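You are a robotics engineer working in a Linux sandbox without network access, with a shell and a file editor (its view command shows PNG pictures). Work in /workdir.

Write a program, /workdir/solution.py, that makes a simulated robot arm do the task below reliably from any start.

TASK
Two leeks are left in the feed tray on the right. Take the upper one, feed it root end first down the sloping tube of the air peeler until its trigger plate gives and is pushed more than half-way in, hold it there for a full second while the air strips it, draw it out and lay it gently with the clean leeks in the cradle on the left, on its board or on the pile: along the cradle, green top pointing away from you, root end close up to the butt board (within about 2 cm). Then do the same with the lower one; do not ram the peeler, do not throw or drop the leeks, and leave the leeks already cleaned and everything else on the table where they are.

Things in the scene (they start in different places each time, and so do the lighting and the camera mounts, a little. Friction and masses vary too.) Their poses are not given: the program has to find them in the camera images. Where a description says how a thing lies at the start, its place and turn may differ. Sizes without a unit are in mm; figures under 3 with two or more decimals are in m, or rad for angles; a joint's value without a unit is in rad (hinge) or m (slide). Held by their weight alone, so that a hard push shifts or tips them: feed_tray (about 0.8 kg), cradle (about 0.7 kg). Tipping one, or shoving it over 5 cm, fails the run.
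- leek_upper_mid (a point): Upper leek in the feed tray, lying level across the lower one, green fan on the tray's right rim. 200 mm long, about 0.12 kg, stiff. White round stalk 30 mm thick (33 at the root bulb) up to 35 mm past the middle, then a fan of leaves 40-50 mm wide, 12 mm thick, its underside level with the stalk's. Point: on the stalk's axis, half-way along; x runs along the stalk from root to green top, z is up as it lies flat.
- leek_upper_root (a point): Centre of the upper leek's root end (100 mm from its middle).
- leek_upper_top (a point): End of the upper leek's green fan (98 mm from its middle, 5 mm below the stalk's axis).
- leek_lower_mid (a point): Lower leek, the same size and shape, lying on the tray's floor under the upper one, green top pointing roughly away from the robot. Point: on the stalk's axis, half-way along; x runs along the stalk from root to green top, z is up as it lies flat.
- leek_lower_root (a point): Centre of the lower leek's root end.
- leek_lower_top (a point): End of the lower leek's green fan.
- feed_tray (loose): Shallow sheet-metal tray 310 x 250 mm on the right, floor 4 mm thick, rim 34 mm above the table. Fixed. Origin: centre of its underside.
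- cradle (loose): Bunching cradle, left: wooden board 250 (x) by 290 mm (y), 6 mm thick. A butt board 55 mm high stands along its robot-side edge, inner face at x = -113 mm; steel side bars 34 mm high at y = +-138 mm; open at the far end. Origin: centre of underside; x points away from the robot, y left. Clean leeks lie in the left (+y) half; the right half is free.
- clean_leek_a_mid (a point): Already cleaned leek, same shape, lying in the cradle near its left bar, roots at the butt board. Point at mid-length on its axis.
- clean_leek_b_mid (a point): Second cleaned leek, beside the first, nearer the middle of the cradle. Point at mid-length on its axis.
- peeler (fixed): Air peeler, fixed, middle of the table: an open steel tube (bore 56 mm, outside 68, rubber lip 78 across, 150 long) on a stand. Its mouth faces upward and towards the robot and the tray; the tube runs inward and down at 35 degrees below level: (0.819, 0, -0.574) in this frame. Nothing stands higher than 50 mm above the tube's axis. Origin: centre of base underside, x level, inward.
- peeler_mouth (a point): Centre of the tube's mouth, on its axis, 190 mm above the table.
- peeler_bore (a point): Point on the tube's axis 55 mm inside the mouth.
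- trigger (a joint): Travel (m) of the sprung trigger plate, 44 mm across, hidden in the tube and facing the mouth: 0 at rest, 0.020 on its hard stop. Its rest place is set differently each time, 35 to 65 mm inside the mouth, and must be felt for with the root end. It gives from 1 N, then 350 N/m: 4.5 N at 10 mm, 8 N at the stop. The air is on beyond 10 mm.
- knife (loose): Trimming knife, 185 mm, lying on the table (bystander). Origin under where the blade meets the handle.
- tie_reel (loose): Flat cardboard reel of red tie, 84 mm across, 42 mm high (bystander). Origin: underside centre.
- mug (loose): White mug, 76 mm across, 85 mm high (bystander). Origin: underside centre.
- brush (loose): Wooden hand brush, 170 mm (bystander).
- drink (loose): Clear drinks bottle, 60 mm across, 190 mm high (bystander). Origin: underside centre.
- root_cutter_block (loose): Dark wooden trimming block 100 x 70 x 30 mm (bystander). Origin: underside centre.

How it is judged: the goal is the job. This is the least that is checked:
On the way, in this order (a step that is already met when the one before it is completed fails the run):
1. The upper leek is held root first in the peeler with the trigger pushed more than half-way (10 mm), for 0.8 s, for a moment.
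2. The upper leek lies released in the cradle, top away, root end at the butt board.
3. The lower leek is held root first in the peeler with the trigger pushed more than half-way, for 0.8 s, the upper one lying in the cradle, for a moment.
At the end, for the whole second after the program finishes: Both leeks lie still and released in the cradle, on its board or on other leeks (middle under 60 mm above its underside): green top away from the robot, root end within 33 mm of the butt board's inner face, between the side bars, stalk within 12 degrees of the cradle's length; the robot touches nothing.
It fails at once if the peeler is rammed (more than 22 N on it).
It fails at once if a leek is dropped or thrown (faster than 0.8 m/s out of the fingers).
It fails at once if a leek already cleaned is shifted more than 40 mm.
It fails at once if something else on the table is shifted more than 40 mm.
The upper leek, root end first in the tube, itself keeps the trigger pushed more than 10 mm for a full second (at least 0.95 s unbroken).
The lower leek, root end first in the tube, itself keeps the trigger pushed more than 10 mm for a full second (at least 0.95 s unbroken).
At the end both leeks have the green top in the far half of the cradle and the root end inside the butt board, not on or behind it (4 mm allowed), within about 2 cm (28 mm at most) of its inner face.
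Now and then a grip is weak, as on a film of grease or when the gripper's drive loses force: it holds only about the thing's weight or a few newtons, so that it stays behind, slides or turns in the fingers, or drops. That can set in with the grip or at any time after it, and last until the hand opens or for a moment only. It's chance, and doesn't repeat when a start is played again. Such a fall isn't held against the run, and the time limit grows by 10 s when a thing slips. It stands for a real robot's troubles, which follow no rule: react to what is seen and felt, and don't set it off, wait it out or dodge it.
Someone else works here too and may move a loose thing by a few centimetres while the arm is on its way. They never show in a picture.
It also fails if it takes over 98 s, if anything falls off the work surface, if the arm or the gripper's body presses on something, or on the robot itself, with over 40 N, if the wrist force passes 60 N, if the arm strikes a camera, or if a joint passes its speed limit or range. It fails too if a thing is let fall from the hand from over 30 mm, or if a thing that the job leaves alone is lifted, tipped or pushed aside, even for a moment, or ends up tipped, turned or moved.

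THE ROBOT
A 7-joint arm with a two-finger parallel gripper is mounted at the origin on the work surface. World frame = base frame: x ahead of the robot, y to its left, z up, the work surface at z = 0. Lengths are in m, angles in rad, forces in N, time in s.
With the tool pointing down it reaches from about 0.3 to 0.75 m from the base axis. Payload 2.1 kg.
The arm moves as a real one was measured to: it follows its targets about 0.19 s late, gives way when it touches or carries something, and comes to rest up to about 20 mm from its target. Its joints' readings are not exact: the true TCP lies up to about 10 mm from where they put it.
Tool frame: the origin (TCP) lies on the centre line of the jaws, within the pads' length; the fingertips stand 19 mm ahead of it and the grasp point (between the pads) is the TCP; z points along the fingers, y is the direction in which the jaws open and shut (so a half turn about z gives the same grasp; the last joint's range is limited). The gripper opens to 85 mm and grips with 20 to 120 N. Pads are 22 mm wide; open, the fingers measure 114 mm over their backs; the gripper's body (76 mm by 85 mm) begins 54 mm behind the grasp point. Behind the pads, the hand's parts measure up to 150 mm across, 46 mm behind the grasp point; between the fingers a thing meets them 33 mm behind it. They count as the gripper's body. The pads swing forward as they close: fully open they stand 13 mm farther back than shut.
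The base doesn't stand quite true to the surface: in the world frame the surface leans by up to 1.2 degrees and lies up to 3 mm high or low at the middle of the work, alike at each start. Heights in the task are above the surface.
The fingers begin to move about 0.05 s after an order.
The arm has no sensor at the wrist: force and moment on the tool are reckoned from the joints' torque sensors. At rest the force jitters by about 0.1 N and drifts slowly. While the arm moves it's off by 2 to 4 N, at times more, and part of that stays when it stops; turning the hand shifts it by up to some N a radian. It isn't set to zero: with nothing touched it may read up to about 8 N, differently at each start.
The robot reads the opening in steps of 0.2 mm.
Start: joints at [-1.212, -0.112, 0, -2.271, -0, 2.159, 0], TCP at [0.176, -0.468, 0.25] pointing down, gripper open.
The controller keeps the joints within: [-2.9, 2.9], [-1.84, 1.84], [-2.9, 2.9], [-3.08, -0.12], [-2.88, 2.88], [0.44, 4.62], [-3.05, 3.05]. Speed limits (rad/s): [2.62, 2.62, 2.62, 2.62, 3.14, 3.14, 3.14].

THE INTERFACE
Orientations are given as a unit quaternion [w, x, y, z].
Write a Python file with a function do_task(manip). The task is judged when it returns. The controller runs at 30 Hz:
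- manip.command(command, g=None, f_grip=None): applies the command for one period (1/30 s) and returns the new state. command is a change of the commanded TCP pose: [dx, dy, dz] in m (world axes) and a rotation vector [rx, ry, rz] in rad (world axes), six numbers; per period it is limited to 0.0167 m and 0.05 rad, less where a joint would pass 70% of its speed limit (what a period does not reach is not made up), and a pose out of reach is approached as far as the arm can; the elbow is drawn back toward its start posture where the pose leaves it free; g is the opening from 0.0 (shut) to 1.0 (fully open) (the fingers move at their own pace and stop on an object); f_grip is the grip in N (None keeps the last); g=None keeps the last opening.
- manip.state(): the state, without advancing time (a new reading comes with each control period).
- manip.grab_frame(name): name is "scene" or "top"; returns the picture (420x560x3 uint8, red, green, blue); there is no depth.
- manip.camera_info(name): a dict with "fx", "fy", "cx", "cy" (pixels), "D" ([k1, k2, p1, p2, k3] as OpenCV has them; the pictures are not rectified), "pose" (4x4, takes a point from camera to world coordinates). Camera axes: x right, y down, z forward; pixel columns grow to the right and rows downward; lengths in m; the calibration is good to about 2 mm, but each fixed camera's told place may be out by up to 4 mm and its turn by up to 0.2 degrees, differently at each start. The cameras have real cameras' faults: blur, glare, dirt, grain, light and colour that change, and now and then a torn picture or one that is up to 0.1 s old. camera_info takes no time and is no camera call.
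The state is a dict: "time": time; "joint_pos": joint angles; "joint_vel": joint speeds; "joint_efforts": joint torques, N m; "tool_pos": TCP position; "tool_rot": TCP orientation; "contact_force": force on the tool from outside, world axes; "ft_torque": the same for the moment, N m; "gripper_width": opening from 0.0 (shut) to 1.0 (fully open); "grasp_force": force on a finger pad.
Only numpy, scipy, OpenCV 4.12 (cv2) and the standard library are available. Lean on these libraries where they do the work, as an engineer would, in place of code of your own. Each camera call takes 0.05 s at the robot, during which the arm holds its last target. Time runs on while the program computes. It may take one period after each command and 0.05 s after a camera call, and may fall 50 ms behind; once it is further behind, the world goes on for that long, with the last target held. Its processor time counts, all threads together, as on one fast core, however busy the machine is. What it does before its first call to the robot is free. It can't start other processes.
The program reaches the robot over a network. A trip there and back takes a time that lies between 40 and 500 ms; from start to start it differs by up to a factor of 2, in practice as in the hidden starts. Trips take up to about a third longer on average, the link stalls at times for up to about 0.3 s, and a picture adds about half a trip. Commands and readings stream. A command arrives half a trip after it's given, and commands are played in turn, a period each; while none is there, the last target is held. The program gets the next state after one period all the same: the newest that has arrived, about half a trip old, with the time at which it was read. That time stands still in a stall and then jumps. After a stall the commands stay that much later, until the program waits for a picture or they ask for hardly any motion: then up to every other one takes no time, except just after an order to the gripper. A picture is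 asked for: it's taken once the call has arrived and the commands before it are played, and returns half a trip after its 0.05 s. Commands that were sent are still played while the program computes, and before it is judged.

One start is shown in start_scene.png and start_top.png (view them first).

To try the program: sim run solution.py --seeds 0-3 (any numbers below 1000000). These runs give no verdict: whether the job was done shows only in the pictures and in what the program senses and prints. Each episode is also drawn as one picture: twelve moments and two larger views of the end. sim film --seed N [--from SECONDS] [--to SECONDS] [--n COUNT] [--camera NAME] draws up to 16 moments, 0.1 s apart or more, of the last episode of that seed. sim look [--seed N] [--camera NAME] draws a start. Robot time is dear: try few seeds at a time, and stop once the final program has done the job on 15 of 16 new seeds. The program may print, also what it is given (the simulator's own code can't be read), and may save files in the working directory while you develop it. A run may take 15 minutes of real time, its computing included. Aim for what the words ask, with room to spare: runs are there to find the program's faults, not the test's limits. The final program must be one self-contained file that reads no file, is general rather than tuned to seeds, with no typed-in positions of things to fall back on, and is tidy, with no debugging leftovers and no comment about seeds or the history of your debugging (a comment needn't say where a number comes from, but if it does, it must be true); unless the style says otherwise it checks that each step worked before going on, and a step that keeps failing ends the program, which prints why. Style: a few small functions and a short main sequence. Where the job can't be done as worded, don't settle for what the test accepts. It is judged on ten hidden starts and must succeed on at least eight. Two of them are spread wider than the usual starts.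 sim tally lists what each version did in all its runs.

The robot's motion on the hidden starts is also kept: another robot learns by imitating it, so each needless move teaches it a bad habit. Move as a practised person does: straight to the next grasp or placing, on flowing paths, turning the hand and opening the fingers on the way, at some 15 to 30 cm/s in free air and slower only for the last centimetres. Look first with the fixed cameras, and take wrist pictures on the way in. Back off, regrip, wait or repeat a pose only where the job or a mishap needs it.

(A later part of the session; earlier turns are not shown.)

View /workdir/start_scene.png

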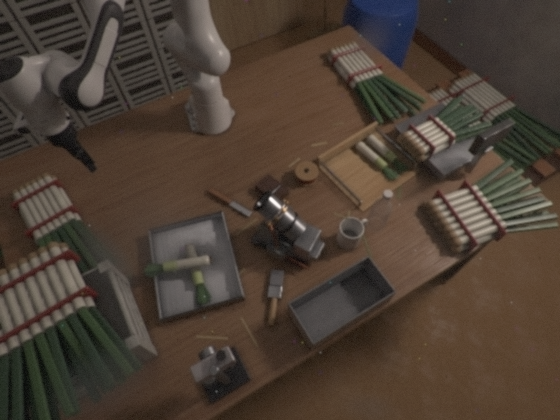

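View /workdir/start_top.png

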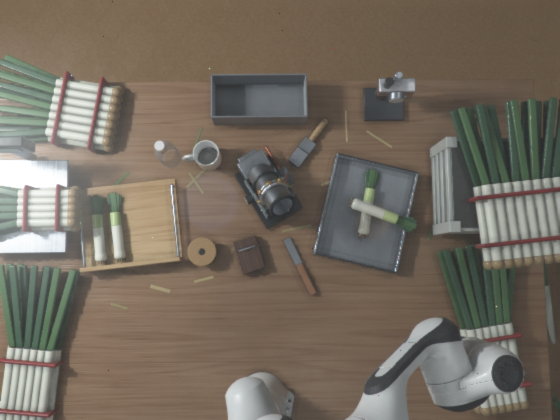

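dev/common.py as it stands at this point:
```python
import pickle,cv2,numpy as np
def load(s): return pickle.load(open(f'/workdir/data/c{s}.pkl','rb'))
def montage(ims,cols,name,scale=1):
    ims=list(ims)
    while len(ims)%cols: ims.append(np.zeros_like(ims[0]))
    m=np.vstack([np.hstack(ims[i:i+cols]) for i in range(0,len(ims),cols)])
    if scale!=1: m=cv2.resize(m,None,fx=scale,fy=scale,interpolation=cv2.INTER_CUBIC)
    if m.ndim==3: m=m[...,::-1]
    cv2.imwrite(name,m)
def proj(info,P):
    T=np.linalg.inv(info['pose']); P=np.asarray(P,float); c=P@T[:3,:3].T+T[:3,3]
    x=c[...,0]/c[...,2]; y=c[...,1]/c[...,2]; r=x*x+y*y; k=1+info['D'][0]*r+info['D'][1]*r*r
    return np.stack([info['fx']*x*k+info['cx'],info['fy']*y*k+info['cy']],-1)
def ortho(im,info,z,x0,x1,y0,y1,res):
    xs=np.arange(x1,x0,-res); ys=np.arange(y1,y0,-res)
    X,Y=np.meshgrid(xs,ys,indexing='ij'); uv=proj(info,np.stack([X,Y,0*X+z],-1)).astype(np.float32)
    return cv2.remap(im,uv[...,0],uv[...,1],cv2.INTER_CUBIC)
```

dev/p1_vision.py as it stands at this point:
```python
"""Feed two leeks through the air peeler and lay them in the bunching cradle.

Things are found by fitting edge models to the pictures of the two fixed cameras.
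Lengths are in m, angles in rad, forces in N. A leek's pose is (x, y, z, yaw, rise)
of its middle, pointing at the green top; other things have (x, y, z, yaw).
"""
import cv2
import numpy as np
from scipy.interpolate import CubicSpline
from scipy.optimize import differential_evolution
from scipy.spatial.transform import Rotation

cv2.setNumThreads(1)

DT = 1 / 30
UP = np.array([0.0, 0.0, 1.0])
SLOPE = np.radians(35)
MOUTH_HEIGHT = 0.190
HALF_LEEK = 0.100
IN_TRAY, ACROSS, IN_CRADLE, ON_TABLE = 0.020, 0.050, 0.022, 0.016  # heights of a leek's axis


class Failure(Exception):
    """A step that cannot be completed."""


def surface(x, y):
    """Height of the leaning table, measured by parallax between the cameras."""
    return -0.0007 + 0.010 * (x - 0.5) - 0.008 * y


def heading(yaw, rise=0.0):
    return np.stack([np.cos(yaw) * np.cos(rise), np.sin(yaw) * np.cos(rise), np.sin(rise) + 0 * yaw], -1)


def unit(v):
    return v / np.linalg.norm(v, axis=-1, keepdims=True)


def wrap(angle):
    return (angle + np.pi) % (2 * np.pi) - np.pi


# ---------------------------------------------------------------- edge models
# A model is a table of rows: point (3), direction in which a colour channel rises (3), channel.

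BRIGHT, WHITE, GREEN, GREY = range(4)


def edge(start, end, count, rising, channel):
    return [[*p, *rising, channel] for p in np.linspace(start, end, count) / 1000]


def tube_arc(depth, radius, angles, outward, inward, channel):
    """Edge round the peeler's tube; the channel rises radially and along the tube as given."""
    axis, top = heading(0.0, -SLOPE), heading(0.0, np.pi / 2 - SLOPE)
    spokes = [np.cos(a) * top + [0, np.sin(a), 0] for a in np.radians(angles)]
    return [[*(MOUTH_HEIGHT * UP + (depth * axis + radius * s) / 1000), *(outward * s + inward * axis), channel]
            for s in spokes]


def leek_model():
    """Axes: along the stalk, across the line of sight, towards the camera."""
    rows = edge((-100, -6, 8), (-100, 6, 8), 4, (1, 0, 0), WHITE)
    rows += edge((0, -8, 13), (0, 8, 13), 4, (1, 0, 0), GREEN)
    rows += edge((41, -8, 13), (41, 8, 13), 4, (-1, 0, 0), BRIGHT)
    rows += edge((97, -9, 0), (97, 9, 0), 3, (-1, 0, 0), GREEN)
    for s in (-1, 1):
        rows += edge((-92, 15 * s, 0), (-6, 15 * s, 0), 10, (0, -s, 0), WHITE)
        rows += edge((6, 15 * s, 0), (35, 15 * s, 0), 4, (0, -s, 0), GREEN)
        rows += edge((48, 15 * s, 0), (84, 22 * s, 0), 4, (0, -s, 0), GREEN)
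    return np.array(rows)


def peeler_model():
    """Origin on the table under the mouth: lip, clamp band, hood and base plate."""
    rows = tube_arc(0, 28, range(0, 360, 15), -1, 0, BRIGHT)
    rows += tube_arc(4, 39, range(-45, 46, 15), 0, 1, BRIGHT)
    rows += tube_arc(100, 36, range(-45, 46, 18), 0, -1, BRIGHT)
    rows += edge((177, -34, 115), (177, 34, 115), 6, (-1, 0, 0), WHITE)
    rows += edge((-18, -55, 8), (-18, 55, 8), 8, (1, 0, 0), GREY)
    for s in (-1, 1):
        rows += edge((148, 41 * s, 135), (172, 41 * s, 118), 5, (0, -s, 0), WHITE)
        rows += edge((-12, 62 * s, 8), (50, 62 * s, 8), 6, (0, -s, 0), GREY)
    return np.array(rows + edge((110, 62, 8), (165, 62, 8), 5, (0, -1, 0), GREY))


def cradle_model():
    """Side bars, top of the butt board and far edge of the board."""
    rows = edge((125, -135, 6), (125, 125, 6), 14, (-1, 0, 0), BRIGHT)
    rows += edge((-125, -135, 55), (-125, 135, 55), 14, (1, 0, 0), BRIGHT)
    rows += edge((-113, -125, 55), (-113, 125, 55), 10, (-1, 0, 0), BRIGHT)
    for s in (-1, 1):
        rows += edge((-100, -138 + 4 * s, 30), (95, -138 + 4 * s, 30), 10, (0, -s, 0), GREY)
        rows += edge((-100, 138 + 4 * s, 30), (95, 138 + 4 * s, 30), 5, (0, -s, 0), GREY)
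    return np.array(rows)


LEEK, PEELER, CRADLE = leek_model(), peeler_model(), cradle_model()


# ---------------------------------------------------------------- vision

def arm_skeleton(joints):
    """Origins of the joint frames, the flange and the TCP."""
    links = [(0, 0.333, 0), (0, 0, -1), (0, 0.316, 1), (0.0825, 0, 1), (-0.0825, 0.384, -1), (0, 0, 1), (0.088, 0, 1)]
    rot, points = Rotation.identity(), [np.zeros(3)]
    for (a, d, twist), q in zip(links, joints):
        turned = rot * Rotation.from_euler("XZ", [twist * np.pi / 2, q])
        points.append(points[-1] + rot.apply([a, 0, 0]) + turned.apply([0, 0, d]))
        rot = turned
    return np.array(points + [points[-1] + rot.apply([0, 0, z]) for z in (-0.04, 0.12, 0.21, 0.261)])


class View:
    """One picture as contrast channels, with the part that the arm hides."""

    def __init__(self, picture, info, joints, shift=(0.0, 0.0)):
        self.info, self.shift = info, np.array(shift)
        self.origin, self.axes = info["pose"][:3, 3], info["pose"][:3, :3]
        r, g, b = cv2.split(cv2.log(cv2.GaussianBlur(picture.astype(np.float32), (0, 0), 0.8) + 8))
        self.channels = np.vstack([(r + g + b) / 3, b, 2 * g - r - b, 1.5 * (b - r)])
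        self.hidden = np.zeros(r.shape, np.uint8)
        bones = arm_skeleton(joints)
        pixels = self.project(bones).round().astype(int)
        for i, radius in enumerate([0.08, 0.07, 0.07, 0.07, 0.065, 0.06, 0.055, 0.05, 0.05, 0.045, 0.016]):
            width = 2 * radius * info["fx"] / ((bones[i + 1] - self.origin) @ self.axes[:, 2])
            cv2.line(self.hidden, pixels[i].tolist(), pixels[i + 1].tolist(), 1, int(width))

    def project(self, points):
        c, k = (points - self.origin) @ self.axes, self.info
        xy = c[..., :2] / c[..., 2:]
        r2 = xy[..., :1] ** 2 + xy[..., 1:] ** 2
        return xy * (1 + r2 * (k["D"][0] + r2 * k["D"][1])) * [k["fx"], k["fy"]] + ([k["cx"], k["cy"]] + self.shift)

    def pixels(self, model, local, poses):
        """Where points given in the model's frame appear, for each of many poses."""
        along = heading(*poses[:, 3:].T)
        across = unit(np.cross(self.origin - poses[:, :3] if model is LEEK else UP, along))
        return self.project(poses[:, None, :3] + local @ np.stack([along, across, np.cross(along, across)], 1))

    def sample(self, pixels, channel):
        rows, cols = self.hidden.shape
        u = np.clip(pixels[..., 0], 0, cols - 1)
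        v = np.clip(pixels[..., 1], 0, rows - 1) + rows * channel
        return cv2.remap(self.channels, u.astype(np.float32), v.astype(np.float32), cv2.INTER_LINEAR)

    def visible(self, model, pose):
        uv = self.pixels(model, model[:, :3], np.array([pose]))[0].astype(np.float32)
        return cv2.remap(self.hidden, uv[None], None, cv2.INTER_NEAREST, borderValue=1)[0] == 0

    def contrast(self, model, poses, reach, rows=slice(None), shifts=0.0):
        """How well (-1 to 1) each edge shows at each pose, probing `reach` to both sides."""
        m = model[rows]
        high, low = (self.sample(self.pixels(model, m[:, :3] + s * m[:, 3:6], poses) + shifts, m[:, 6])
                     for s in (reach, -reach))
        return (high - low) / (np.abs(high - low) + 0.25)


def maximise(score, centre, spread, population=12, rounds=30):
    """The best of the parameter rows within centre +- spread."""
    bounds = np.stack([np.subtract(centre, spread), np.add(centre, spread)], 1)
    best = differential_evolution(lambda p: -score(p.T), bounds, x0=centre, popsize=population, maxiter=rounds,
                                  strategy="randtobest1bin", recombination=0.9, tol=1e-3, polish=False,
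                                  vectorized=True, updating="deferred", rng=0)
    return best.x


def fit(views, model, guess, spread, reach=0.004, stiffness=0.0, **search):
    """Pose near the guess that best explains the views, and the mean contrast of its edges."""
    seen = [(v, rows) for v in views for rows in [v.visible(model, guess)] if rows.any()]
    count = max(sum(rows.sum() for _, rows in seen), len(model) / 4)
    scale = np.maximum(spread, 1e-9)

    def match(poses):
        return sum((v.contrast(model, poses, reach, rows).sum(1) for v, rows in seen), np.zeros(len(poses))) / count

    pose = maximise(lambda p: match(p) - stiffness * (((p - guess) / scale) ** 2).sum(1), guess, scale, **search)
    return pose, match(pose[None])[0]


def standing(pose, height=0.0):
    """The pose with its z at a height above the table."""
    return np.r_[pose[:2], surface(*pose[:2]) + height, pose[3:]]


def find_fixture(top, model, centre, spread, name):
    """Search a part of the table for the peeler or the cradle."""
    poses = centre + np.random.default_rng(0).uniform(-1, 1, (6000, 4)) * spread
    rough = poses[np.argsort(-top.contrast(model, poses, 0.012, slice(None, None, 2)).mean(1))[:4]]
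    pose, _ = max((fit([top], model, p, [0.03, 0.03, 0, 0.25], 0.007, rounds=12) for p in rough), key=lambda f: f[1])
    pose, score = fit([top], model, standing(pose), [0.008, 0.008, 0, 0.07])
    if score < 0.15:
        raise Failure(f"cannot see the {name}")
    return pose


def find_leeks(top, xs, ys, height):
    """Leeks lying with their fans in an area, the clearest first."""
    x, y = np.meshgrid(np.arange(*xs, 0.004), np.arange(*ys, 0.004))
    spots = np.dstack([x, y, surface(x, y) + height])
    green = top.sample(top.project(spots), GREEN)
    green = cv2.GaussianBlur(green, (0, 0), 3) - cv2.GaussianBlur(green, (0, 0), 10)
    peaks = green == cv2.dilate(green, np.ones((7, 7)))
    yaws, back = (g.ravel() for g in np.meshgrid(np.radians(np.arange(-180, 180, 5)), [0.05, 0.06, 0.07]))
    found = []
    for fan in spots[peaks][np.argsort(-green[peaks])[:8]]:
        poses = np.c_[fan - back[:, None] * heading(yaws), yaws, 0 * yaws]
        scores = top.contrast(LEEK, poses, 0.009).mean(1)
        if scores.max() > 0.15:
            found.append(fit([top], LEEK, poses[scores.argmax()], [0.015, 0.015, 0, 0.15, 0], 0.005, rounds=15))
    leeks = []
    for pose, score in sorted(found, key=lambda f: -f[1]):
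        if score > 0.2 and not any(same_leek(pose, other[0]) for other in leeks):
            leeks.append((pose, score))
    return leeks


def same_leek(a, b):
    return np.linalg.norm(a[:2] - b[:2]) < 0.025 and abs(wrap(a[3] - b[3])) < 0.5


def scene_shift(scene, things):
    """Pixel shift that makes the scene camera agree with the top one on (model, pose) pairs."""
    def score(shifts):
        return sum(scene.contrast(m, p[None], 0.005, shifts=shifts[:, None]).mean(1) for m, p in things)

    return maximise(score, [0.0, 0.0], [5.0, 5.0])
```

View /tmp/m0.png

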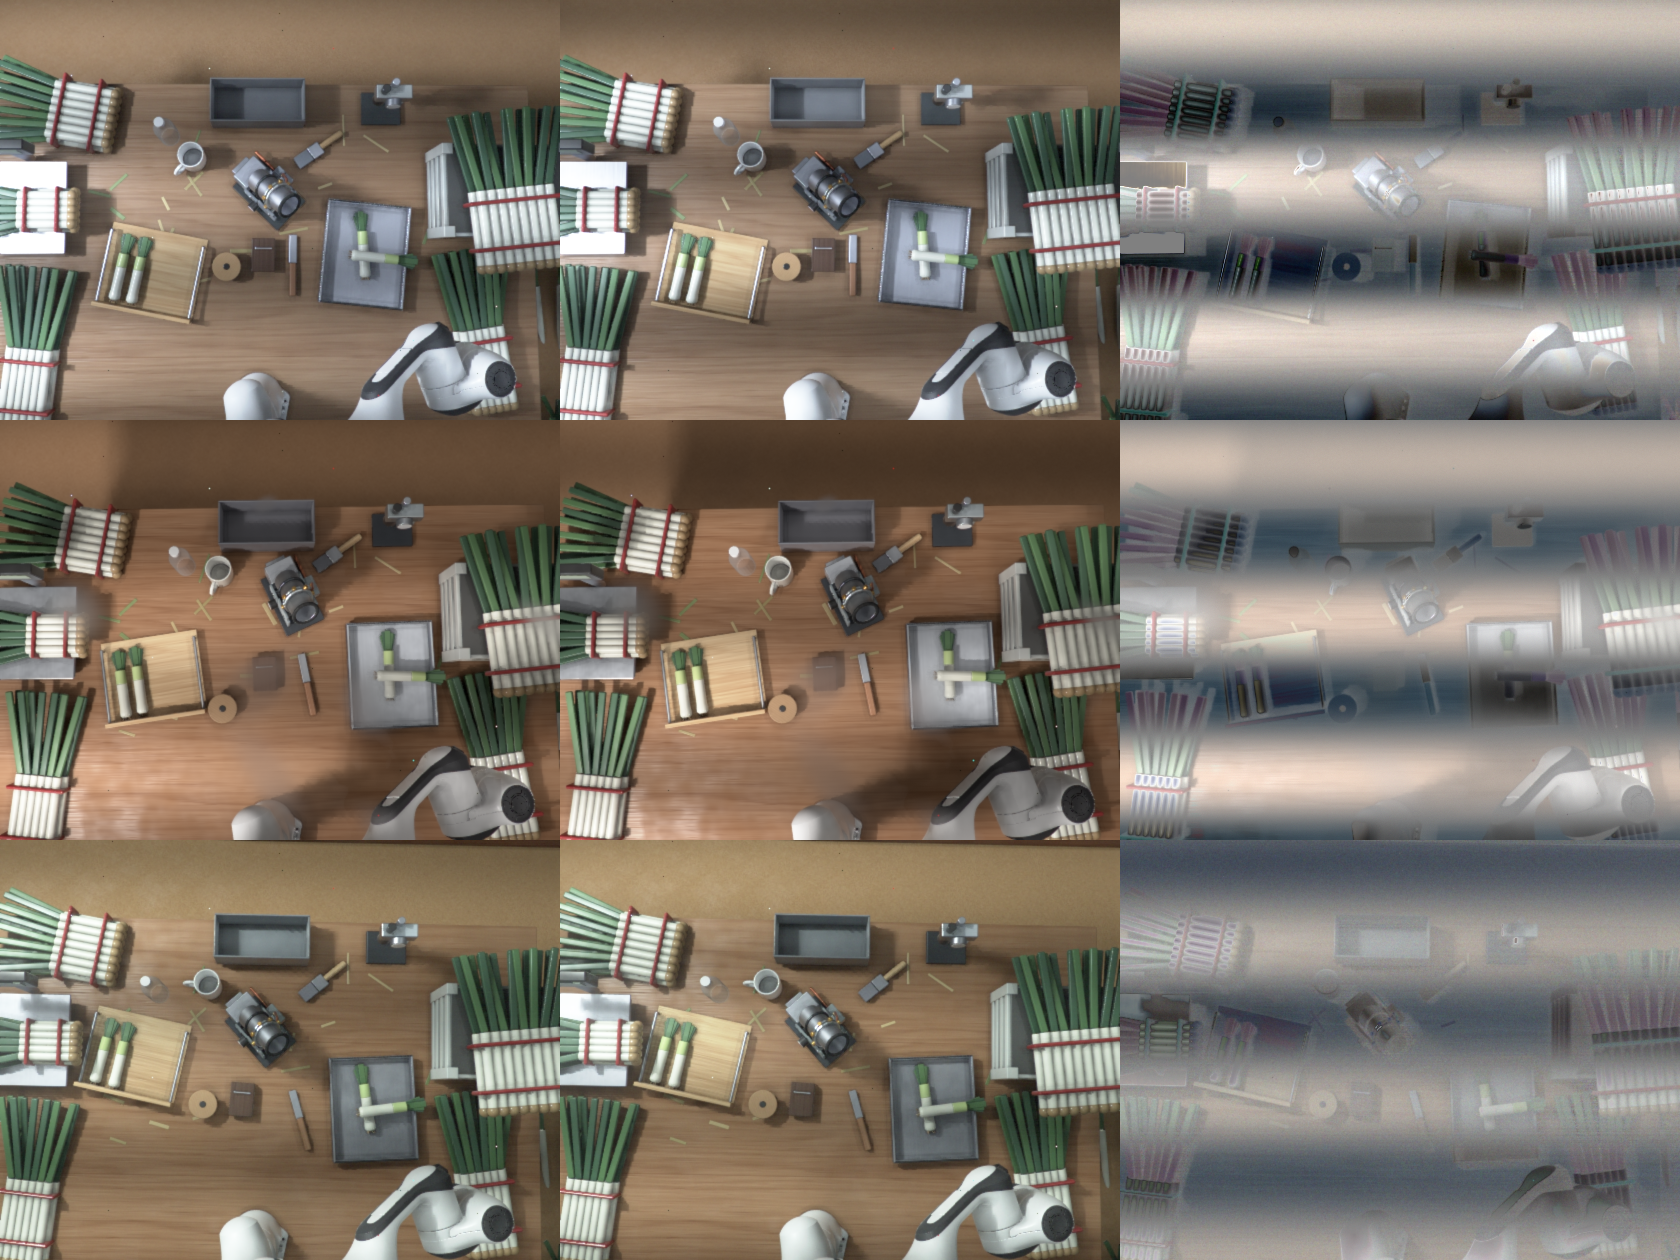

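```bash
cd /workdir; cat > solution.py <<'E'
"""Feed two leeks through the air peeler and lay them in the bunching cradle.

Things are found by fitting edge models to the pictures of the two fixed cameras.
Lengths are in m, angles in rad, forces in N. Poses are plain vectors:
  leek     x, y, z of its middle, yaw and rise towards its green top
  fixture  x, y, z, yaw
  hand     x, y, z of the TCP, tilt about world x and y, spin about its own axis
"""
from collections import deque

import cv2
import numpy as np
from scipy.interpolate import BSpline
from scipy.optimize import differential_evolution, least_squares
from scipy.spatial.transform import Rotation

cv2.setNumThreads(1)

DT = 1 / 30
UP = np.array([0.0, 0.0, 1.0])
SLOPE, MOUTH_HEIGHT, BUTT_BOARD, HALF_LEEK = np.radians(35), 0.190, -0.113, 0.100
IN_TRAY, ACROSS, IN_CRADLE, ON_TABLE = 0.020, 0.050, 0.022, 0.016  # heights of a leek's axis

GRASP = np.array([0.018, 0.0, 0.005])  # TCP in the leek's frame
LEAN = np.radians(10)                  # of the hand towards the green top
ROLL = np.radians(32)                  # about the tube, so that both cameras see the root
GRIP, LIGHT_GRIP = 50.0, 20.0
WIDE, AJAR = 0.070, 0.041              # openings for grasping and for letting go
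HOVER, CLEAR, STANDOFF = 0.065, 0.31, 0.030
PUSH = 10.0                            # well above the 4.5 N that turns the air on
ROOT_GAP = 0.011
SLOTS = (-0.087, -0.028)               # across the cradle's free half
TRIES = 4


class Failure(Exception):
    """The job cannot go on."""


class Mishap(Exception):
    """The leek has to be found and grasped again."""


# ---------------------------------------------------------------- geometry

def surface(x, y):
    """Height of the leaning table, measured by parallax between the cameras."""
    return -0.0007 + 0.010 * (x - 0.5) - 0.008 * y


def standing(pose, height=0.0):
    """The pose at a given height above the table."""
    return np.r_[pose[:2], surface(*pose[:2]) + height, pose[3:]]


def shifted(pose, offset):
    return np.r_[pose[:3] + offset, pose[3:]]


def heading(yaw, rise=0.0):
    return np.stack([np.cos(yaw) * np.cos(rise), np.sin(yaw) * np.cos(rise), np.sin(rise) + 0 * yaw], -1)


def wrap(angle):
    return (angle + np.pi) % (2 * np.pi) - np.pi


def ease(u):
    u = np.clip(u, 0, 1)
    return u * u * (3 - 2 * u)


def turn_between(a, b):
    return Rotation.align_vectors([b], [a])[0]


def hand_rotation(hand):
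    return Rotation.from_rotvec([*hand[3:5], 0]) * Rotation.from_euler("ZX", [hand[5], np.pi])


def hand_pose(position, rotation, spin_near=0.0):
    tilt = turn_between(UP, -rotation.apply(UP))
    x = (tilt.inv() * rotation).apply([1, 0, 0])
    return np.r_[position, tilt.as_rotvec()[:2], spin_near + wrap(np.arctan2(x[1], x[0]) - spin_near)]


def holding_pose(leek, roll=0.0):
    """The hand's pose when it holds a leek that lies thus."""
    frame = Rotation.from_euler("ZYX", [leek[3], -leek[4], roll])
    return hand_pose(leek[:3] + frame.apply(GRASP), frame * Rotation.from_euler("YX", [LEAN, np.pi]))


def link_frames(joints):
    links = [(0, 0.333, 0), (0, 0, -1), (0, 0.316, 1), (0.0825, 0, 1), (-0.0825, 0.384, -1), (0, 0, 1), (0.088, 0, 1)]
    frames = [np.eye(4)]
    for (a, d, twist), c, s in zip(links, np.cos(joints), np.sin(joints)):
        flat = 1 - abs(twist)
        frames.append(frames[-1] @ [[c, -s, 0, a], [s * flat, c * flat, -twist, -d * twist],
                                    [s * twist, c * twist, flat, d * flat], [0, 0, 0, 1]])
    return frames


def wrist_zero(hand):
    """The last joint's angle for this pose at no spin; spin subtracts from it."""
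    wanted = hand_rotation(np.r_[hand[:5], 0]).as_matrix()

    def error(q):
        tool = link_frames(np.insert(q, 2, 0.0))[-1]
        return np.r_[tool[:3] @ [0, 0, 0.261, 1] - hand[:3], (tool[:3, :3] - wanted).ravel()]

    bearing = np.arctan2(hand[1], hand[0])
    return least_squares(error, [bearing, 0.3, -2.0, 0.0, 2.2, bearing], method="lm", xtol=1e-3).x[5]


# ---------------------------------------------------------------- edge models
# Each row: a point, the direction in which a colour channel rises there, the channel.

BRIGHT, WHITE, GREEN, GREY = range(4)


def edge(start_mm, end_mm, count, rising, channel):
    return [[*p, *rising, channel] for p in np.linspace(start_mm, end_mm, count) / 1000]


def tube_arc(depth_mm, radius_mm, degrees, outward, inward):
    """An edge round the tube that brightens radially (outward) or along the tube (inward)."""
    axis, top = heading(0.0, -SLOPE), heading(0.0, np.pi / 2 - SLOPE)
    spokes = [np.cos(a) * top + [0, np.sin(a), 0] for a in np.radians(degrees)]
    return [[*(MOUTH_HEIGHT * UP + (depth_mm * axis + radius_mm * s) / 1000), *(outward * s + inward * axis), BRIGHT]
            for s in spokes]


def leek_model():
    """Axes: along the stalk, across the line of sight, towards the camera."""
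    rows = edge((0, -8, 13), (0, 8, 13), 4, (1, 0, 0), GREEN)
    rows += edge((41, -8, 13), (41, 8, 13), 4, (-1, 0, 0), BRIGHT)
    rows += edge((-100, -6, 8), (-100, 6, 8), 5, (1, 0, 0), WHITE)
    rows += edge((97, -9, 0), (97, 9, 0), 3, (-1, 0, 0), GREEN)
    for s in (-1, 1):
        rows += edge((-92, 15 * s, 0), (-6, 15 * s, 0), 10, (0, -s, 0), WHITE)
        rows += edge((6, 15 * s, 0), (35, 15 * s, 0), 4, (0, -s, 0), GREEN)
        rows += edge((48, 15 * s, 0), (84, 22 * s, 0), 4, (0, -s, 0), GREEN)
    return np.array(rows)


def peeler_model():
    """Lip, clamp band, hood and base plate, from the point on the table under the mouth."""
    rows = tube_arc(0, 28, range(0, 360, 15), -1, 0)
    rows += tube_arc(4, 39, range(-45, 46, 15), 0, 1)
    rows += tube_arc(100, 36, range(-45, 46, 18), 0, -1)
    rows += edge((177, -34, 115), (177, 34, 115), 6, (-1, 0, 0), WHITE)
    rows += edge((-18, -55, 8), (-18, 55, 8), 8, (1, 0, 0), GREY)
    rows += edge((110, 62, 8), (165, 62, 8), 5, (0, -1, 0), GREY)
    for s in (-1, 1):
        rows += edge((148, 41 * s, 135), (172, 41 * s, 118), 5, (0, -s, 0), WHITE)
        rows += edge((-12, 62 * s, 8), (50, 62 * s, 8), 6, (0, -s, 0), GREY)
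    return np.array(rows)


def cradle_model():
    """Far edge of the board, top of the butt board and the side bars."""
    rows = edge((125, -135, 6), (125, 125, 6), 14, (-1, 0, 0), BRIGHT)
    rows += edge((-125, -135, 55), (-125, 135, 55), 14, (1, 0, 0), BRIGHT)
    rows += edge((-113, -125, 55), (-113, 125, 55), 10, (-1, 0, 0), BRIGHT)
    for s in (-1, 1):
        rows += edge((-100, -138 + 4 * s, 30), (95, -138 + 4 * s, 30), 10, (0, -s, 0), GREY)
        rows += edge((-100, 138 + 4 * s, 30), (95, 138 + 4 * s, 30), 5, (0, -s, 0), GREY)
    return np.array(rows)


LEEK, PEELER, CRADLE = leek_model(), peeler_model(), cradle_model()

# The arm as capsules: link, one end, the other end, radius.
CAPSULES = [(3, (0, 0, -0.3), (0.08, 0, 0), 0.075), (5, (0, 0.08, 0), (0, -0.012, 0), 0.052),
            (5, (0.08, 0, -0.384), (0, 0, -0.22), 0.065), (5, (0, 0.05, -0.2), (0, 0.09, 0), 0.04),
            (6, (0, 0, 0), (0.088, 0, 0), 0.05), (7, (0, 0, -0.05), (0, 0, 0.18), 0.046),
            (7, (0, -0.035, 0.215), (0, 0.035, 0.215), 0.02), (7, (0, -0.016, 0.262), (0, 0.016, 0.262), 0.014)]


# ---------------------------------------------------------------- vision

class View:
    """One picture as log-colour channels, with a mask of what the arm hides."""

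    def __init__(self, picture, info, joints, shift):
        self.info, self.shift = info, shift
        self.origin, self.axes = info["pose"][:3, 3], info["pose"][:3, :3]
        r, g, b = cv2.split(cv2.log(cv2.GaussianBlur(picture.astype(np.float32), (0, 0), 0.8) + 8))
        self.channels = np.vstack([(r + g + b) / 3, b, 2 * g - r - b, 1.5 * (b - r)])
        self.mask = np.ones(r.shape, np.uint8)
        frames = link_frames(joints)
        for link, start, end, radius in CAPSULES:
            ends = np.array([start, end]) @ frames[link][:3, :3].T + frames[link][:3, 3]
            width = 2 * radius * info["fx"] / ((ends[1] - self.origin) @ self.axes[:, 2])
            cv2.line(self.mask, *self.project(ends).round().astype(int).tolist(), 0, int(width))

    def project(self, points):
        c, k = (points - self.origin) @ self.axes, self.info
        x, y = c[..., 0] / c[..., 2], c[..., 1] / c[..., 2]
        r2 = x * x + y * y
        bend = 1 + r2 * (k["D"][0] + r2 * k["D"][1])
        return np.stack([x * bend * k["fx"] + k["cx"], y * bend * k["fy"] + k["cy"]], -1) + self.shift

    def pixels(self, model, points, poses):
        """Where points in the model's frame appear, for each of many poses."""
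        along = heading(*poses[:, 3:].T)
        across = np.cross(self.origin - poses[:, :3] if model is LEEK else UP, along)
        across /= np.linalg.norm(across, axis=1, keepdims=True)
        return self.project(poses[:, None, :3] + points @ np.stack([along, across, np.cross(along, across)], 1))

    def sample(self, pixels, channel):
        rows = len(self.mask)
        u, v = pixels[..., 0], np.clip(pixels[..., 1], 0, rows - 1) + rows * channel
        return cv2.remap(self.channels, u.astype(np.float32), v.astype(np.float32), cv2.INTER_LINEAR)

    def visible(self, model, poses):
        pixels = self.pixels(model, model[:, :3], poses).astype(np.float32)
        return cv2.remap(self.mask, pixels, None, cv2.INTER_NEAREST) > 0

    def contrast(self, model, poses, reach, rows=slice(None), shifts=0.0):
        """How well (-1 to 1) each edge shows at each pose, probing `reach` to either side."""
        m = model[rows]
        probes = np.vstack([m[:, :3] + reach * m[:, 3:6], m[:, :3] - reach * m[:, 3:6]])
        high, low = np.hsplit(self.sample(self.pixels(model, probes, poses) + shifts, np.tile(m[:, 6], 2)), 2)
        return (high - low) / (np.abs(high - low) + 0.25)


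def match(views, model, poses, reach=0.004, seen_at=None):
    """Mean contrast of the model's edges that are in sight (at the pose `seen_at`, if given)."""
    poses = np.atleast_2d(poses)
    seen = [v.visible(model, poses if seen_at is None else seen_at[None]) for v in views]
    total = sum((v.contrast(model, poses, reach) * s).sum(1) for v, s in zip(views, seen))
    return total / np.maximum(sum(s.sum(1) for s in seen), 0.4 * len(model))


def maximise(score, centre, spread, rounds=25, population=12):
    """The best parameters within centre +- spread; `score` rates many rows at once."""
    bounds = np.stack([np.subtract(centre, spread), np.add(centre, spread)], 1)
    return differential_evolution(lambda p: -score(p.T), bounds, popsize=population, maxiter=rounds, tol=1e-3,
                                  strategy="randtobest1bin", recombination=0.9, polish=False, vectorized=True,
                                  updating="deferred", rng=0).x


def refine(views, model, pose, spread, reach=0.004, rounds=20):
    return maximise(lambda p: match(views, model, p, reach, pose), pose, spread, rounds)


def search(views, model, centre, spread, samples):
    """The best level pose within centre +- spread, from coarse to fine."""
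    def box(size, angle):
        return [size, size, 0, angle, 0][:len(centre)]

    poses = centre + np.random.default_rng(0).uniform(-1, 1, (samples, len(centre))) * spread
    poses = poses[np.argsort(-match(views, model, poses, 0.011))]
    found = []
    for _ in range(3):
        found.append(refine(views, model, poses[0], box(0.025, 0.15), 0.007, rounds=10))
        poses = poses[np.linalg.norm(poses[:, :2] - poses[0, :2], axis=1) > 0.012]
    return refine(views, model, found[match(views, model, found).argmax()], box(0.008, 0.06))


def find_fixture(top, model, centre, spread, name):
    pose = search([top], model, np.array(centre), spread, 12000)
    if match([top], model, pose)[0] < 0.2:
        raise Failure(f"cannot see the {name}")
    return refine([top], model, standing(pose), [0.004, 0.004, 0, 0.03])


def find_leeks(top, xs, ys):
    """Leeks whose fans lie in an area, the clearest first. Bundled leeks lack the pale green band."""
    x, y = np.meshgrid(np.arange(*xs, 0.004), np.arange(*ys, 0.004))
    spots = np.dstack([x, y, surface(x, y) + 0.035])
    green = top.sample(top.project(spots), GREEN)
    green = cv2.GaussianBlur(green, (0, 0), 3) - cv2.GaussianBlur(green, (0, 0), 10)
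    peaks = green == cv2.dilate(green, np.ones((5, 5)))
    yaws, back = (g.ravel() for g in np.meshgrid(np.radians(np.arange(-180, 180, 5)), np.arange(0.02, 0.08, 0.01)))

    def likeness(poses, reach):
        edges = top.contrast(LEEK, poses, reach) * top.visible(LEEK, poses)
        return (edges.mean(1) + np.minimum(edges[:, :4].mean(1), edges[:, 4:8].mean(1))) / 2

    guesses = []
    for spot in spots[peaks][np.argsort(-green[peaks])[:24]]:
        poses = np.c_[spot - back[:, None] * heading(yaws), yaws, 0 * yaws]
        guesses.append(poses[likeness(poses, 0.009).argmax()])
    leeks = []
    for guess in np.array(guesses)[np.argsort(-likeness(np.array(guesses), 0.009))[:8]]:
        if not any(same_leek(guess, other) for other in leeks):
            leeks.append(maximise(lambda p: likeness(p, 0.006), guess, [0.015, 0.015, 0, 0.15, 0], rounds=15))
    scores = likeness(np.array(leeks), 0.006)
    return [leeks[i] for i in np.argsort(-scores) if scores[i] > 0.25]


def same_leek(a, b):
    return np.linalg.norm(a[:2] - b[:2]) < 0.03 and abs(wrap(a[3] - b[3])) < 0.5


def follow(views, model, pose):
    """The pose of a loose thing that may have been moved a few centimetres, or None if it is not there."""
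    moved = search(views, model, pose, [0.06, 0.06, 0, 0.3, 0][:len(pose)], 2000)
    before, after = match(views, model, [pose, moved])
    if max(before, after) < 0.22:
        return None
    return moved if after > before + 0.08 else pose


def measure_in_hand(views, hand, jaw_sign, depth_doubt):
    """The held leek's pose, how far it has slid and turned in the fingers, and how well it matches."""
    frame = hand_rotation(hand) * Rotation.from_euler("ZXY", [np.pi * (jaw_sign < 0), np.pi, -LEAN])
    doubt = np.array([0.012, 0.06, 0.012, depth_doubt, 0.025])

    def leeks(params):
        slide, turn, side, depth, skew = np.atleast_2d(params).T
        axis = frame.apply(heading(skew, turn))
        middle = hand[:3] + frame.apply(np.c_[0 * side, side, depth - GRASP[2]]) + (slide - GRASP[0])[:, None] * axis
        return np.c_[middle, np.arctan2(axis[:, 1], axis[:, 0]), np.arcsin(axis[:, 2])]

    def score(params, reach, seen_at=None):
        return match(views, LEEK, leeks(params), reach, seen_at) - 0.015 * np.log1p((params / doubt) ** 2).sum(1)

    rng = np.random.default_rng(0)
    tries = np.r_[rng.normal(0, 0.7 * doubt, (400, 5)),
                  rng.uniform([-0.07, -0.5, -0.012, -0.008, 0], [0.08, 1.3, 0.012, 0.008, 0], (1600, 5))]
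    best = tries[score(tries, 0.010).argmax()]
    for reach, spread in ((0.007, [0.02, 0.2, 0.012, 0.012, 0.03]), (0.004, [0.006, 0.08, 0.005, 0.008, 0.03])):
        seen_at = leeks(best)[0]
        best = maximise(lambda p: score(p, reach, seen_at), best, spread)
    return leeks(best)[0], best[0], best[1], match(views, LEEK, leeks(best))[0]


# ---------------------------------------------------------------- arm

class Arm:
    """Follows hand poses, trimming out sag and joint friction, and takes pictures."""
    LAG = 10  # periods from giving a command to reading its effect

    def __init__(self, manip):
        self.manip, self.state = manip, manip.state()
        self.target = np.zeros(6)
        self.sent = self.pose
        self.rebase()
        self.jaw_sign = 1
        self.holding = False
        self.shifts = {"top": np.zeros(2), "scene": np.zeros(2)}

    @property
    def pose(self):
        rotation = Rotation.from_quat(np.roll(self.state["tool_rot"], -1))
        joints = self.state["joint_pos"]
        return hand_pose(self.state["tool_pos"], rotation, joints[0] + joints[2] - joints[6])

    @property
    def force(self):
        return np.array(self.state["contact_force"])

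    @property
    def opening(self):
        return 0.085 * self.state["gripper_width"]

    def rebase(self):
        """Continue from where the hand really is."""
        self.target = self.pose
        self.trim = self.sent - self.target
        self.past = deque([self.target] * self.LAG, self.LAG)

    def step(self, target, pressing=None, opening=None, grip=None):
        """One period. Nothing is trimmed in the direction `pressing`. Returns whether a new reading came."""
        wanted = target + self.trim
        move, turn = wanted[:3] - self.sent[:3], (hand_rotation(wanted) * hand_rotation(self.sent).inv()).as_rotvec()
        share = 1 / max(1, np.linalg.norm(move) / 0.016, np.linalg.norm(turn) / 0.049)
        before = self.state["time"]
        self.state = self.manip.command(share * np.r_[move, turn], g=None if opening is None else opening / 0.085,
                                        f_grip=grip)
        self.sent, self.target = self.sent + share * (wanted - self.sent), target
        self.past.append(target)
        fresh = self.state["time"] > before
        if fresh:
            error = self.past[0] - self.pose
            if pressing is not None:
                error[:3] -= (error[:3] @ pressing) * pressing
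            speed = np.linalg.norm((self.past[2] - self.past[0]) * [1, 1, 1, 0.2, 0.2, 0.2]) / (2 * DT)
            self.trim = self.trim + 1.8 * DT * np.clip(error, -0.02, 0.02) / (1 + (speed / 0.06) ** 2)
        if self.holding and self.opening < 0.015:
            self.holding = False
            raise Mishap("the leek slipped out of the fingers")
        return fresh

    def move(self, *points, opening=None, speed=0.28):
        """A flowing path that rounds the given corners and ends at the last point."""
        points = np.array([self.target, *points])
        degree = min(2, len(points) - 1)
        knots = np.r_[[0] * degree, np.linspace(0, 1, len(points) - degree + 1), [1] * degree]
        curve, u = BSpline(knots, points, degree), np.linspace(0, 1, 200)
        steps = np.diff(curve(u), axis=0)
        cost = np.r_[0, np.cumsum(np.linalg.norm(steps / ([speed] * 3 + [1.0, 1.0, 1.5]), axis=1))]
        ramp = min(0.5, np.sqrt(0.5 * cost[-1]) + 0.1)
        t = np.arange(DT, max(cost[-1], ramp) + ramp, DT)
        progress = np.cumsum(ease(t / ramp) * ease((t[-1] + DT - t) / ramp))
        for pose in curve(np.interp(cost[-1] * progress / progress[-1], cost, u)):
            self.step(pose, opening=opening)
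            opening = None

    def settle(self):
        for i in range(25):
            self.step(self.target)
            if i >= 4 and np.abs(self.state["joint_vel"]).max() < 0.03:
                break

    def look(self):
        """Views from the top and the scene camera."""
        views = []
        for name, shift in self.shifts.items():
            picture = self.manip.grab_frame(name)
            self.state = self.manip.state()
            views.append(View(picture, self.manip.camera_info(name), self.state["joint_pos"], shift))
        self.rebase()
        return views

    def choose_jaws(self, hands):
        """Of the two equal grasps, take the one that suits the last joint for these poses."""
        angles = np.array([wrist_zero(h) - h[5] for h in hands])

        def effort(sign):
            q = wrap(angles + np.pi * (sign < 0))
            return np.abs(np.diff(np.r_[self.state["joint_pos"][6], q])).sum() + 100 * (np.abs(q) - 2.85).clip(0).sum()

        self.jaw_sign = min((1, -1), key=effort)

    def reaching(self, hand):
        """The hand pose with the chosen grasp and a spin within the last joint's range."""
        zero = wrist_zero(hand)
        return np.r_[hand[:5], zero - np.clip(wrap(zero - hand[5] + np.pi * (self.jaw_sign < 0)), -3.0, 3.0)]

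    def lower(self, goal, beyond, touch, grip=None):
        """Line up over the goal and go down to it, or `beyond`, until `touch` is felt. Returns whether it was."""
        offset = self.target - goal
        height, offset[2] = offset[2], 0
        lining_up = 0.3 + 8 * np.linalg.norm(offset[:2])
        free, t, waited = deque([self.force[2]], 9), 0.0, 0
        while waited < self.LAG:
            t += DT
            speed = np.clip(5 * (height - 0.004), 0.025, 0.12) * ease(t / lining_up)
            height = max(height - speed * DT, -beyond)
            waited += height == -beyond
            self.step(shifted(goal + offset * (1 - ease(t / lining_up)), height * UP), grip=grip)
            if self.pose[2] > goal[2] + 0.025 and self.force[2] - np.median(free) < 2.5:
                free.append(self.force[2])
            if self.force[2] - np.median(free) > touch:
                self.target = shifted(self.target, (self.pose[2] - self.target[2]) * UP)
                return True
        return False

    def grasp(self):
        """Close the fingers. Returns whether they hold a stalk firmly."""
        self.step(self.target, UP, opening=0.0, grip=GRIP)
        for _ in range(25):
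            self.step(self.target, UP)
            if self.state["grasp_force"] > 0.6 * GRIP or self.opening < 0.015:
                break
        for _ in range(2):
            self.step(self.target, UP)
        self.holding = 0.022 < self.opening < 0.036 and self.state["grasp_force"] > 0.5 * GRIP
        return self.holding

    def release(self):
        self.holding = False
        self.step(self.target, UP, opening=AJAR)
        for _ in range(20):
            self.step(self.target, UP)
            if self.opening > AJAR - 0.003:
                break


# ---------------------------------------------------------------- the job

class Job:
    """What is known of the table, and the steps of the work. Leek 0 is the upper one."""

    def __init__(self, manip):
        self.arm = Arm(manip)
        top, scene = self.views = self.arm.look()
        self.peeler = find_fixture(top, PEELER, [0.54, -0.03, 0, 0.55], [0.16, 0.19, 0, 0.8], "peeler")
        self.cradle = find_fixture(top, CRADLE, [0.48, 0.34, 0, 0], [0.18, 0.13, 0, 0.45], "cradle")
        leeks = find_leeks(top, (0.22, 0.80), (-0.62, -0.12))[:2]
        if len(leeks) < 2:
            raise Failure("cannot see two leeks in the tray")
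        if wrap(leeks[0][3] - leeks[1][3]) > 0:
            leeks.reverse()
        self.leeks = [refine([top], LEEK, standing(leek, height), [0.008, 0.008, 0, 0.05, 0])
                      for leek, height in zip(leeks, (ACROSS, IN_TRAY))]
        self.peeled = [False, False]
        self.arm.shifts["scene"] = maximise(lambda shifts: sum(
            scene.contrast(LEEK, leek[None], 0.005, shifts=shifts[:, None]).mean(1) for leek in self.leeks), [0, 0], 7)
        self.mouth, self.inward = self.peeler[:3] + MOUTH_HEIGHT * UP, heading(self.peeler[3], -SLOPE)

    def at_mouth(self, depth):
        """The pose of a leek on the tube's axis with its root this far inside."""
        return np.r_[self.mouth + (depth - HALF_LEEK) * self.inward, self.peeler[3] + np.pi, SLOPE]

    def in_cradle(self, across, gap=ROOT_GAP):
        yaw = self.cradle[3]
        middle = self.cradle[:3] + (BUTT_BOARD + gap + HALF_LEEK) * heading(yaw) + across * heading(yaw + np.pi / 2)
        return np.r_[middle + IN_CRADLE * UP, yaw, 0]

    def travel(self, goal, opening=None, first=()):
        """To a hand pose, arriving from above, and over the peeler if it is near the way."""
        start = first[-1] if first else self.arm.target
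        way = np.linspace(start[:2], goal[:2], 20)
        near = np.linalg.norm(way - (self.mouth + 0.08 * self.inward)[:2], axis=1).min() < 0.19
        distance = np.linalg.norm(goal[:2] - start[:2])
        height = CLEAR if near and distance > 0.1 else goal[2] + min(0.07, distance / 2)
        corners = [np.r_[p[:2], height, p[3:]] for p in (start, goal) if p[2] < height]
        self.arm.move(*first, *corners, goal, opening=opening)
        self.arm.settle()
        self.views = self.arm.look()

    def approach(self, i):
        """Hover over a leek with open fingers and look."""
        hands = [holding_pose(self.leeks[i]), holding_pose(self.at_mouth(0), ROLL), holding_pose(self.in_cradle(SLOTS[i]))]
        self.arm.choose_jaws(hands[::2] if self.peeled[i] else hands)
        self.travel(self.arm.reaching(shifted(hands[0], HOVER * UP)), self.spread_for(i))

    def spread_for(self, i):
        """Among other leeks in the cradle the fingers open less."""
        return 0.050 if np.linalg.norm(self.leeks[i][:2] - self.cradle[:2]) < 0.17 else WIDE

    def pick(self, i):
        arm = self.arm
        leek = follow(self.views, LEEK, self.leeks[i])
        if leek is None:
            raise Mishap("the leek is not where it was")
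        self.leeks[i] = leek
        goal = arm.reaching(holding_pose(leek))
        if arm.lower(goal, 0.0, 6.0):
            if arm.pose[2] > goal[2] + 0.015:
                raise Mishap("the fingers met something above the leek")
            arm.move(shifted(arm.target, 0.004 * UP))
        if not arm.grasp():
            arm.release()
            raise Mishap("the fingers did not get a firm hold")

    def check_hold(self, depth_doubt):
        """The held leek as the last views show it; retakes them once if they are unclear."""
        for _ in range(2):
            leek, slide, turn, score = measure_in_hand(self.views, self.arm.pose, self.arm.jaw_sign, depth_doubt)
            if score > 0.22:
                return leek, slide, turn
            self.views = self.arm.look()
        return None, 0.0, 0.0

    def peel(self, i):
        """Bring the held leek to the mouth and have it stripped. Ends with the leek in the tube."""
        arm = self.arm
        standoff = arm.reaching(holding_pose(self.at_mouth(-STANDOFF), ROLL))
        behind = shifted(standoff, -0.07 * self.inward)
        arm.move(shifted(arm.target, 0.06 * UP), np.r_[arm.target[:2], 0.26, 0.8 * arm.target[3:] + 0.2 * behind[3:]],
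                 behind, standoff)
        for _ in range(2):
            arm.settle()
            self.views = arm.look()
            leek, slide, turn = self.check_hold(0.010)
            if leek is None or not -0.025 < slide < 0.012 or abs(turn) > 0.2:
                break
            if self.feed(leek):
                self.peeled[i] = True
                return
            arm.move(shifted(arm.target, ((standoff - arm.target)[:3] @ self.inward) * self.inward), speed=0.12)
        self.put_back(i)
        raise Mishap("the leek shifted in the fingers or would not go in")

    def feed(self, leek):
        """Centre the root, push it in by feel and hold it for a second. Returns whether that worked."""
        arm, inward = self.arm, self.inward
        hand, axis = arm.pose, heading(*leek[3:])
        turn = turn_between(axis, -inward)
        entry = hand_pose(self.mouth + turn.apply(hand[:3] - leek[:3] + HALF_LEEK * axis),
                          turn * hand_rotation(hand), hand[5])
        room = (self.mouth - entry[:3]) @ inward - 0.021  # until the fingers are close to the lip
        depth = (hand - entry)[:3] @ inward
        offset = hand - shifted(entry, depth * inward)
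        free, held, reached = deque([arm.force], 9), 0.0, False
        for tick in range(1, 360):
            fresh = arm.step(shifted(entry + offset * (1 - ease(tick * DT / 0.5)), depth * inward), inward)
            way = (arm.pose - entry)[:3]
            inside = way @ inward
            if inside < -0.006 and np.linalg.norm(arm.force - np.median(free, 0)) < 4:
                free.append(arm.force)
            force = arm.force - np.median(free, 0)
            push = -force @ inward
            rub = force + push * inward
            if inside > 0 and np.linalg.norm(rub) > 4:
                entry = shifted(entry, 0.008 * DT * rub / np.linalg.norm(rub))
            if inside > room or (push > 0.75 * PUSH and inside < 0.030) or (push > PUSH and inside < 0.043):
                return False
            reached = push > (0.7 * PUSH if reached else PUSH)
            held = held + DT * fresh if reached else 0.0
            if held > 1.1:
                return True
            off_centre = -0.012 < depth < 0 and tick < 60 and np.linalg.norm(way - inside * inward) > 0.003
            if fresh and not (reached or off_centre):
                depth += DT * min(0.0035 * (PUSH + 2 - push), 0.04) * ease(tick * DT / 0.3)
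        return False

    def put_back(self, i):
        """Lay the held leek down where it was taken from."""
        goal = self.arm.reaching(holding_pose(self.leeks[i]))
        self.travel(shifted(goal, 0.11 * UP), first=[shifted(self.arm.target, -0.05 * self.inward)])
        self.arm.lower(goal, 0.006, 6.0, LIGHT_GRIP)
        self.arm.release()

    def lay(self, i, first):
        """Carry the held leek by way of the poses `first` to its place in the cradle and let go."""
        arm = self.arm
        self.travel(arm.reaching(shifted(holding_pose(self.in_cradle(-0.072, 0.02)), HOVER * UP)), first=first)
        self.follow_cradle()
        leek, slide, turn = self.check_hold(0.003)
        place = self.leeks[i] = self.in_cradle(SLOTS[i])
        goal = arm.reaching(holding_pose(place))
        if leek is not None:
            hand, axis = arm.pose, heading(*leek[3:])
            pivot = leek[:3] + (GRASP[0] - slide) * axis
            goal[:2] = (place[:3] + (GRASP[0] - slide) * heading(place[3]) + hand[:3] - pivot)[:2]
        arm.lower(goal, 0.008, 4.0 if abs(turn) < 0.2 else 7.0, None if abs(turn) < 0.2 else LIGHT_GRIP)
        arm.release()

    def follow_cradle(self):
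        cradle = follow(self.views, CRADLE, self.cradle)
        if cradle is not None:
            self.cradle = cradle

    def lies_well(self, i):
        """Whether the last views show the leek properly in the cradle."""
        self.follow_cradle()
        leek = follow(self.views, LEEK, self.in_cradle(SLOTS[i]))
        if leek is None:
            return False
        leek = self.leeks[i] = refine(self.views, LEEK, leek, [0.008, 0.008, 0, 0.06, 0])
        gap = (leek[:3] - HALF_LEEK * heading(leek[3]) - self.cradle[:3]) @ heading(self.cradle[3]) - BUTT_BOARD
        return -0.004 < gap < 0.023 and abs(wrap(leek[3] - self.cradle[3])) < np.radians(9)

    def recover(self, i):
        """Lift the hand out of the way and find the leek wherever it lies."""
        raise Failure("lost")

    def work_on(self, i):
        """From the hover over a leek until it has been let go in the cradle."""
        self.pick(i)
        first = [shifted(self.arm.target, 0.06 * UP)]
        if not self.peeled[i]:
            self.peel(i)
            hand = self.arm.target
            first = [shifted(hand, ((self.mouth - hand[:3]) @ self.inward - d) * self.inward) for d in (0.13, 0.19)]
        self.lay(i, first)


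def do_task(manip):
    try:
        job = Job(manip)
        job.approach(0)
        job.work_on(0)
        job.approach(1)
        print(job.lies_well(0))
        job.work_on(1)
        job.travel(shifted(job.arm.target, 0.17 * UP))
        print(job.lies_well(1))
    except (Failure, Mishap) as reason:
        print("Stopped:", reason)
E
cd dev; cat > t3.py <<'E'
from common import *
exec(open('../solution.py').read())
import time
q0=[-1.212,-0.107,0,-2.271,0,2.159,0];R2=pickle.load(open('r2.pkl','rb'))
class M:
    def __init__(s,d,k): s.d=d;s.k=k
    def state(s): return dict(time=0,joint_pos=np.array(q0),tool_pos=np.array([.175,-.468,.248]),tool_rot=np.array([0,.8219,-.5696,0]))
    def camera_info(s,n): return s.d['info'][n]
    def grab_frame(s,n): return s.d['frames'][s.k+(n=='scene')][1]
if __name__=='__main__':
  for s in range(24):
    d=load(s);t=time.time();J=Job(M(d,0));t=time.time()-t;K=Job(M(d,2))
    df=lambda a,b:np.round([np.linalg.norm(a[:2]-b[:2])*1e3,np.degrees(a[3]-b[3])],1)
    hs=[holding_pose(J.leeks[0]),holding_pose(J.leeks[1]),holding_pose(J.at_mouth(0),ROLL),holding_pose(J.in_cradle(-.087))]
    print(s,round(t,2),*[df(a,b) for a,b in zip([J.peeler,J.cradle,*J.leeks],[K.peeler,K.cradle,*K.leeks])],df(J.cradle,R2[s][3]),len(find_leeks(J.views[0],(.22,.8),(-.62,-.12))),len(find_leeks(J.views[0],(.2,.8),(-.62,.6))),np.round([wrap(wrist_zero(h)-h[5]) for h in hs],2))
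E
python3 t3.py
```

```text
0 0.6 [ 0.1 -0.1] [0.2 0.1] [0.3 0. ] [0.2 0.1] [0.3 0.1] 6 7 [ 0.72 -0.45  2.69  0.31]
1 0.41 [0.1 0. ] [0.1 0. ] [ 0.1 -0.1] [ 0.2 -0.1] [0.2 0. ] 7 7 [ 0.74 -0.41 -2.94  0.4 ]
2 0.53 [ 0.7 -0. ] [ 0.4 -0.1] [0.2 0.1] [0.2 0.3] [ 0.1 -0. ] 7 7 [ 0.65 -0.5   2.69  0.31]
3 0.41 [ 0.1 -0. ] [ 0. -0.] [0.2 0.2] [0.2 0. ] [0.1 0. ] 8 8 [ 0.75 -0.47  2.72  0.36]
4 0.47 [ 0.1 -0. ] [ 0.1 -0.1] [0.1 0.1] [ 0.1 -0. ] [0. 0.] 7 8 [ 0.67 -0.47  2.51  0.4 ]
5 0.45 [ 0.  -0.1] [0.1 0. ] [ 0.1 -0.1] [0. 0.] [0.1 0.1] 7 7 [ 0.74 -0.34  3.05  0.36]
6 0.51 [ 0.3 -0.1] [ 0.5 -0.1] [0.2 0. ] [359.6 -61.6] [ 0.1 -0. ] 8 6 [ 0.31 -0.78  2.82  0.54]
7 0.42 [ 0.1 -0. ] [0.2 0.1] [0.2 0.2] [0.2 0. ] [0.1 0. ] 6 7 [ 0.87 -0.45  2.65  0.41]
8 0.49 [ 0.2 -0. ] [0.2 0. ] [0.6 0.2] [0.2 0.4] [0.1 0.1] 7 7 [ 0.5  -0.64  2.8   0.32]
9 0.43 [0.4 0.1] [0.1 0.1] [ 88.6 -99.2] [175.8 -89.6] [0.2 0.1] 7 8 [ 0.73 -0.54  2.88  0.38]
10 0.55 [ 0.3 -0.2] [0.1 0. ] [0.3 0.3] [ 0.1 -0. ] [ 0.1 -0. ] 8 8 [ 0.53 -0.69  2.76  0.4 ]
11 0.46 [0.1 0.1] [0.1 0. ] [0.2 0.1] [267.   60.8] [0.2 0.1] 7 7 [ 0.83 -0.2   3.02  0.52]
12 0.43 [ 0.3 -0.1] [ 0.1 -0. ] [ 0.1 -0.2] [ 0.4 -0.1] [ 0.1 -0. ] 7 8 [ 0.82 -0.32  2.68  0.47]
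13 0.44 [ 0. -0.] [0.3 0.1] [0.2 0. ] [ 0.7 -0.1] [0.2 0.1] 6 7 [ 0.74 -0.61  2.95  0.41]
14 0.43 [ 0.  -0.1] [0.1 0.1] [0.4 0.1] [ 0.2 -0.1] [0.2 0.1] 6 6 [ 0.47 -0.59  2.71  0.56]
15 0.5 [ 0.2 -0.1] [ 0.2 -0.1] [ 0.3 -0.2] [ 0.2 -0.1] [ 0.1 -0. ] 6 8 [ 0.6  -0.4   3.1   0.35]
16 0.44 [ 0.4 -0.2] [0.3 0. ] [ 0.2 -0.1] [0.4 0.1] [ 0.1 -0. ] 8 7 [ 0.46 -0.71  2.79  0.19]
17 0.53 [0.2 0. ] [0.2 0. ] [0.2 0.1] [ 0.2 -0.1] [ 0.3 -0. ] 6 7 [ 0.39 -0.67  3.    0.54]
18 0.41 [0.  0.1] [0.1 0. ] [0.1 0.1] [ 0.3 -0.1] [0.1 0. ] 7 8 [ 0.67 -0.39  3.04  0.48]
19 0.56 [0.1 0.2] [ 0.1 -0. ] [ 0.3 -0. ] [ 0. -0.] [ 0.1 -0. ] 7 6 [ 0.67 -0.44  2.75  0.35]
20 0.45 [ 0.1 -0.1] [0.1 0. ] [0.6 0.3] [0.3 0. ] [ 0.1 -0. ] 8 8 [ 0.71 -0.51  2.6   0.51]
21 0.53 [ 0. -0.] [0.1 0. ] [ 0.3 -0. ] [0.3 0.1] [0.1 0.1] 6 6 [1.02 0.03 2.67 0.33]
22 0.43 [ 0.2 -0.3] [0.1 0.1] [0.3 0.1] [0.1 0.1] [24.2 -0.4] 6 8 [ 0.64 -0.51  2.84  0.28]
23 0.53 [ 0.1 -0.1] [ 0.2 -0. ] [ 0.  -0.1] [0.2 0.1] [ 0.1 -0. ] 5 6 [ 0.84 -0.24  2.76  0.22]
```

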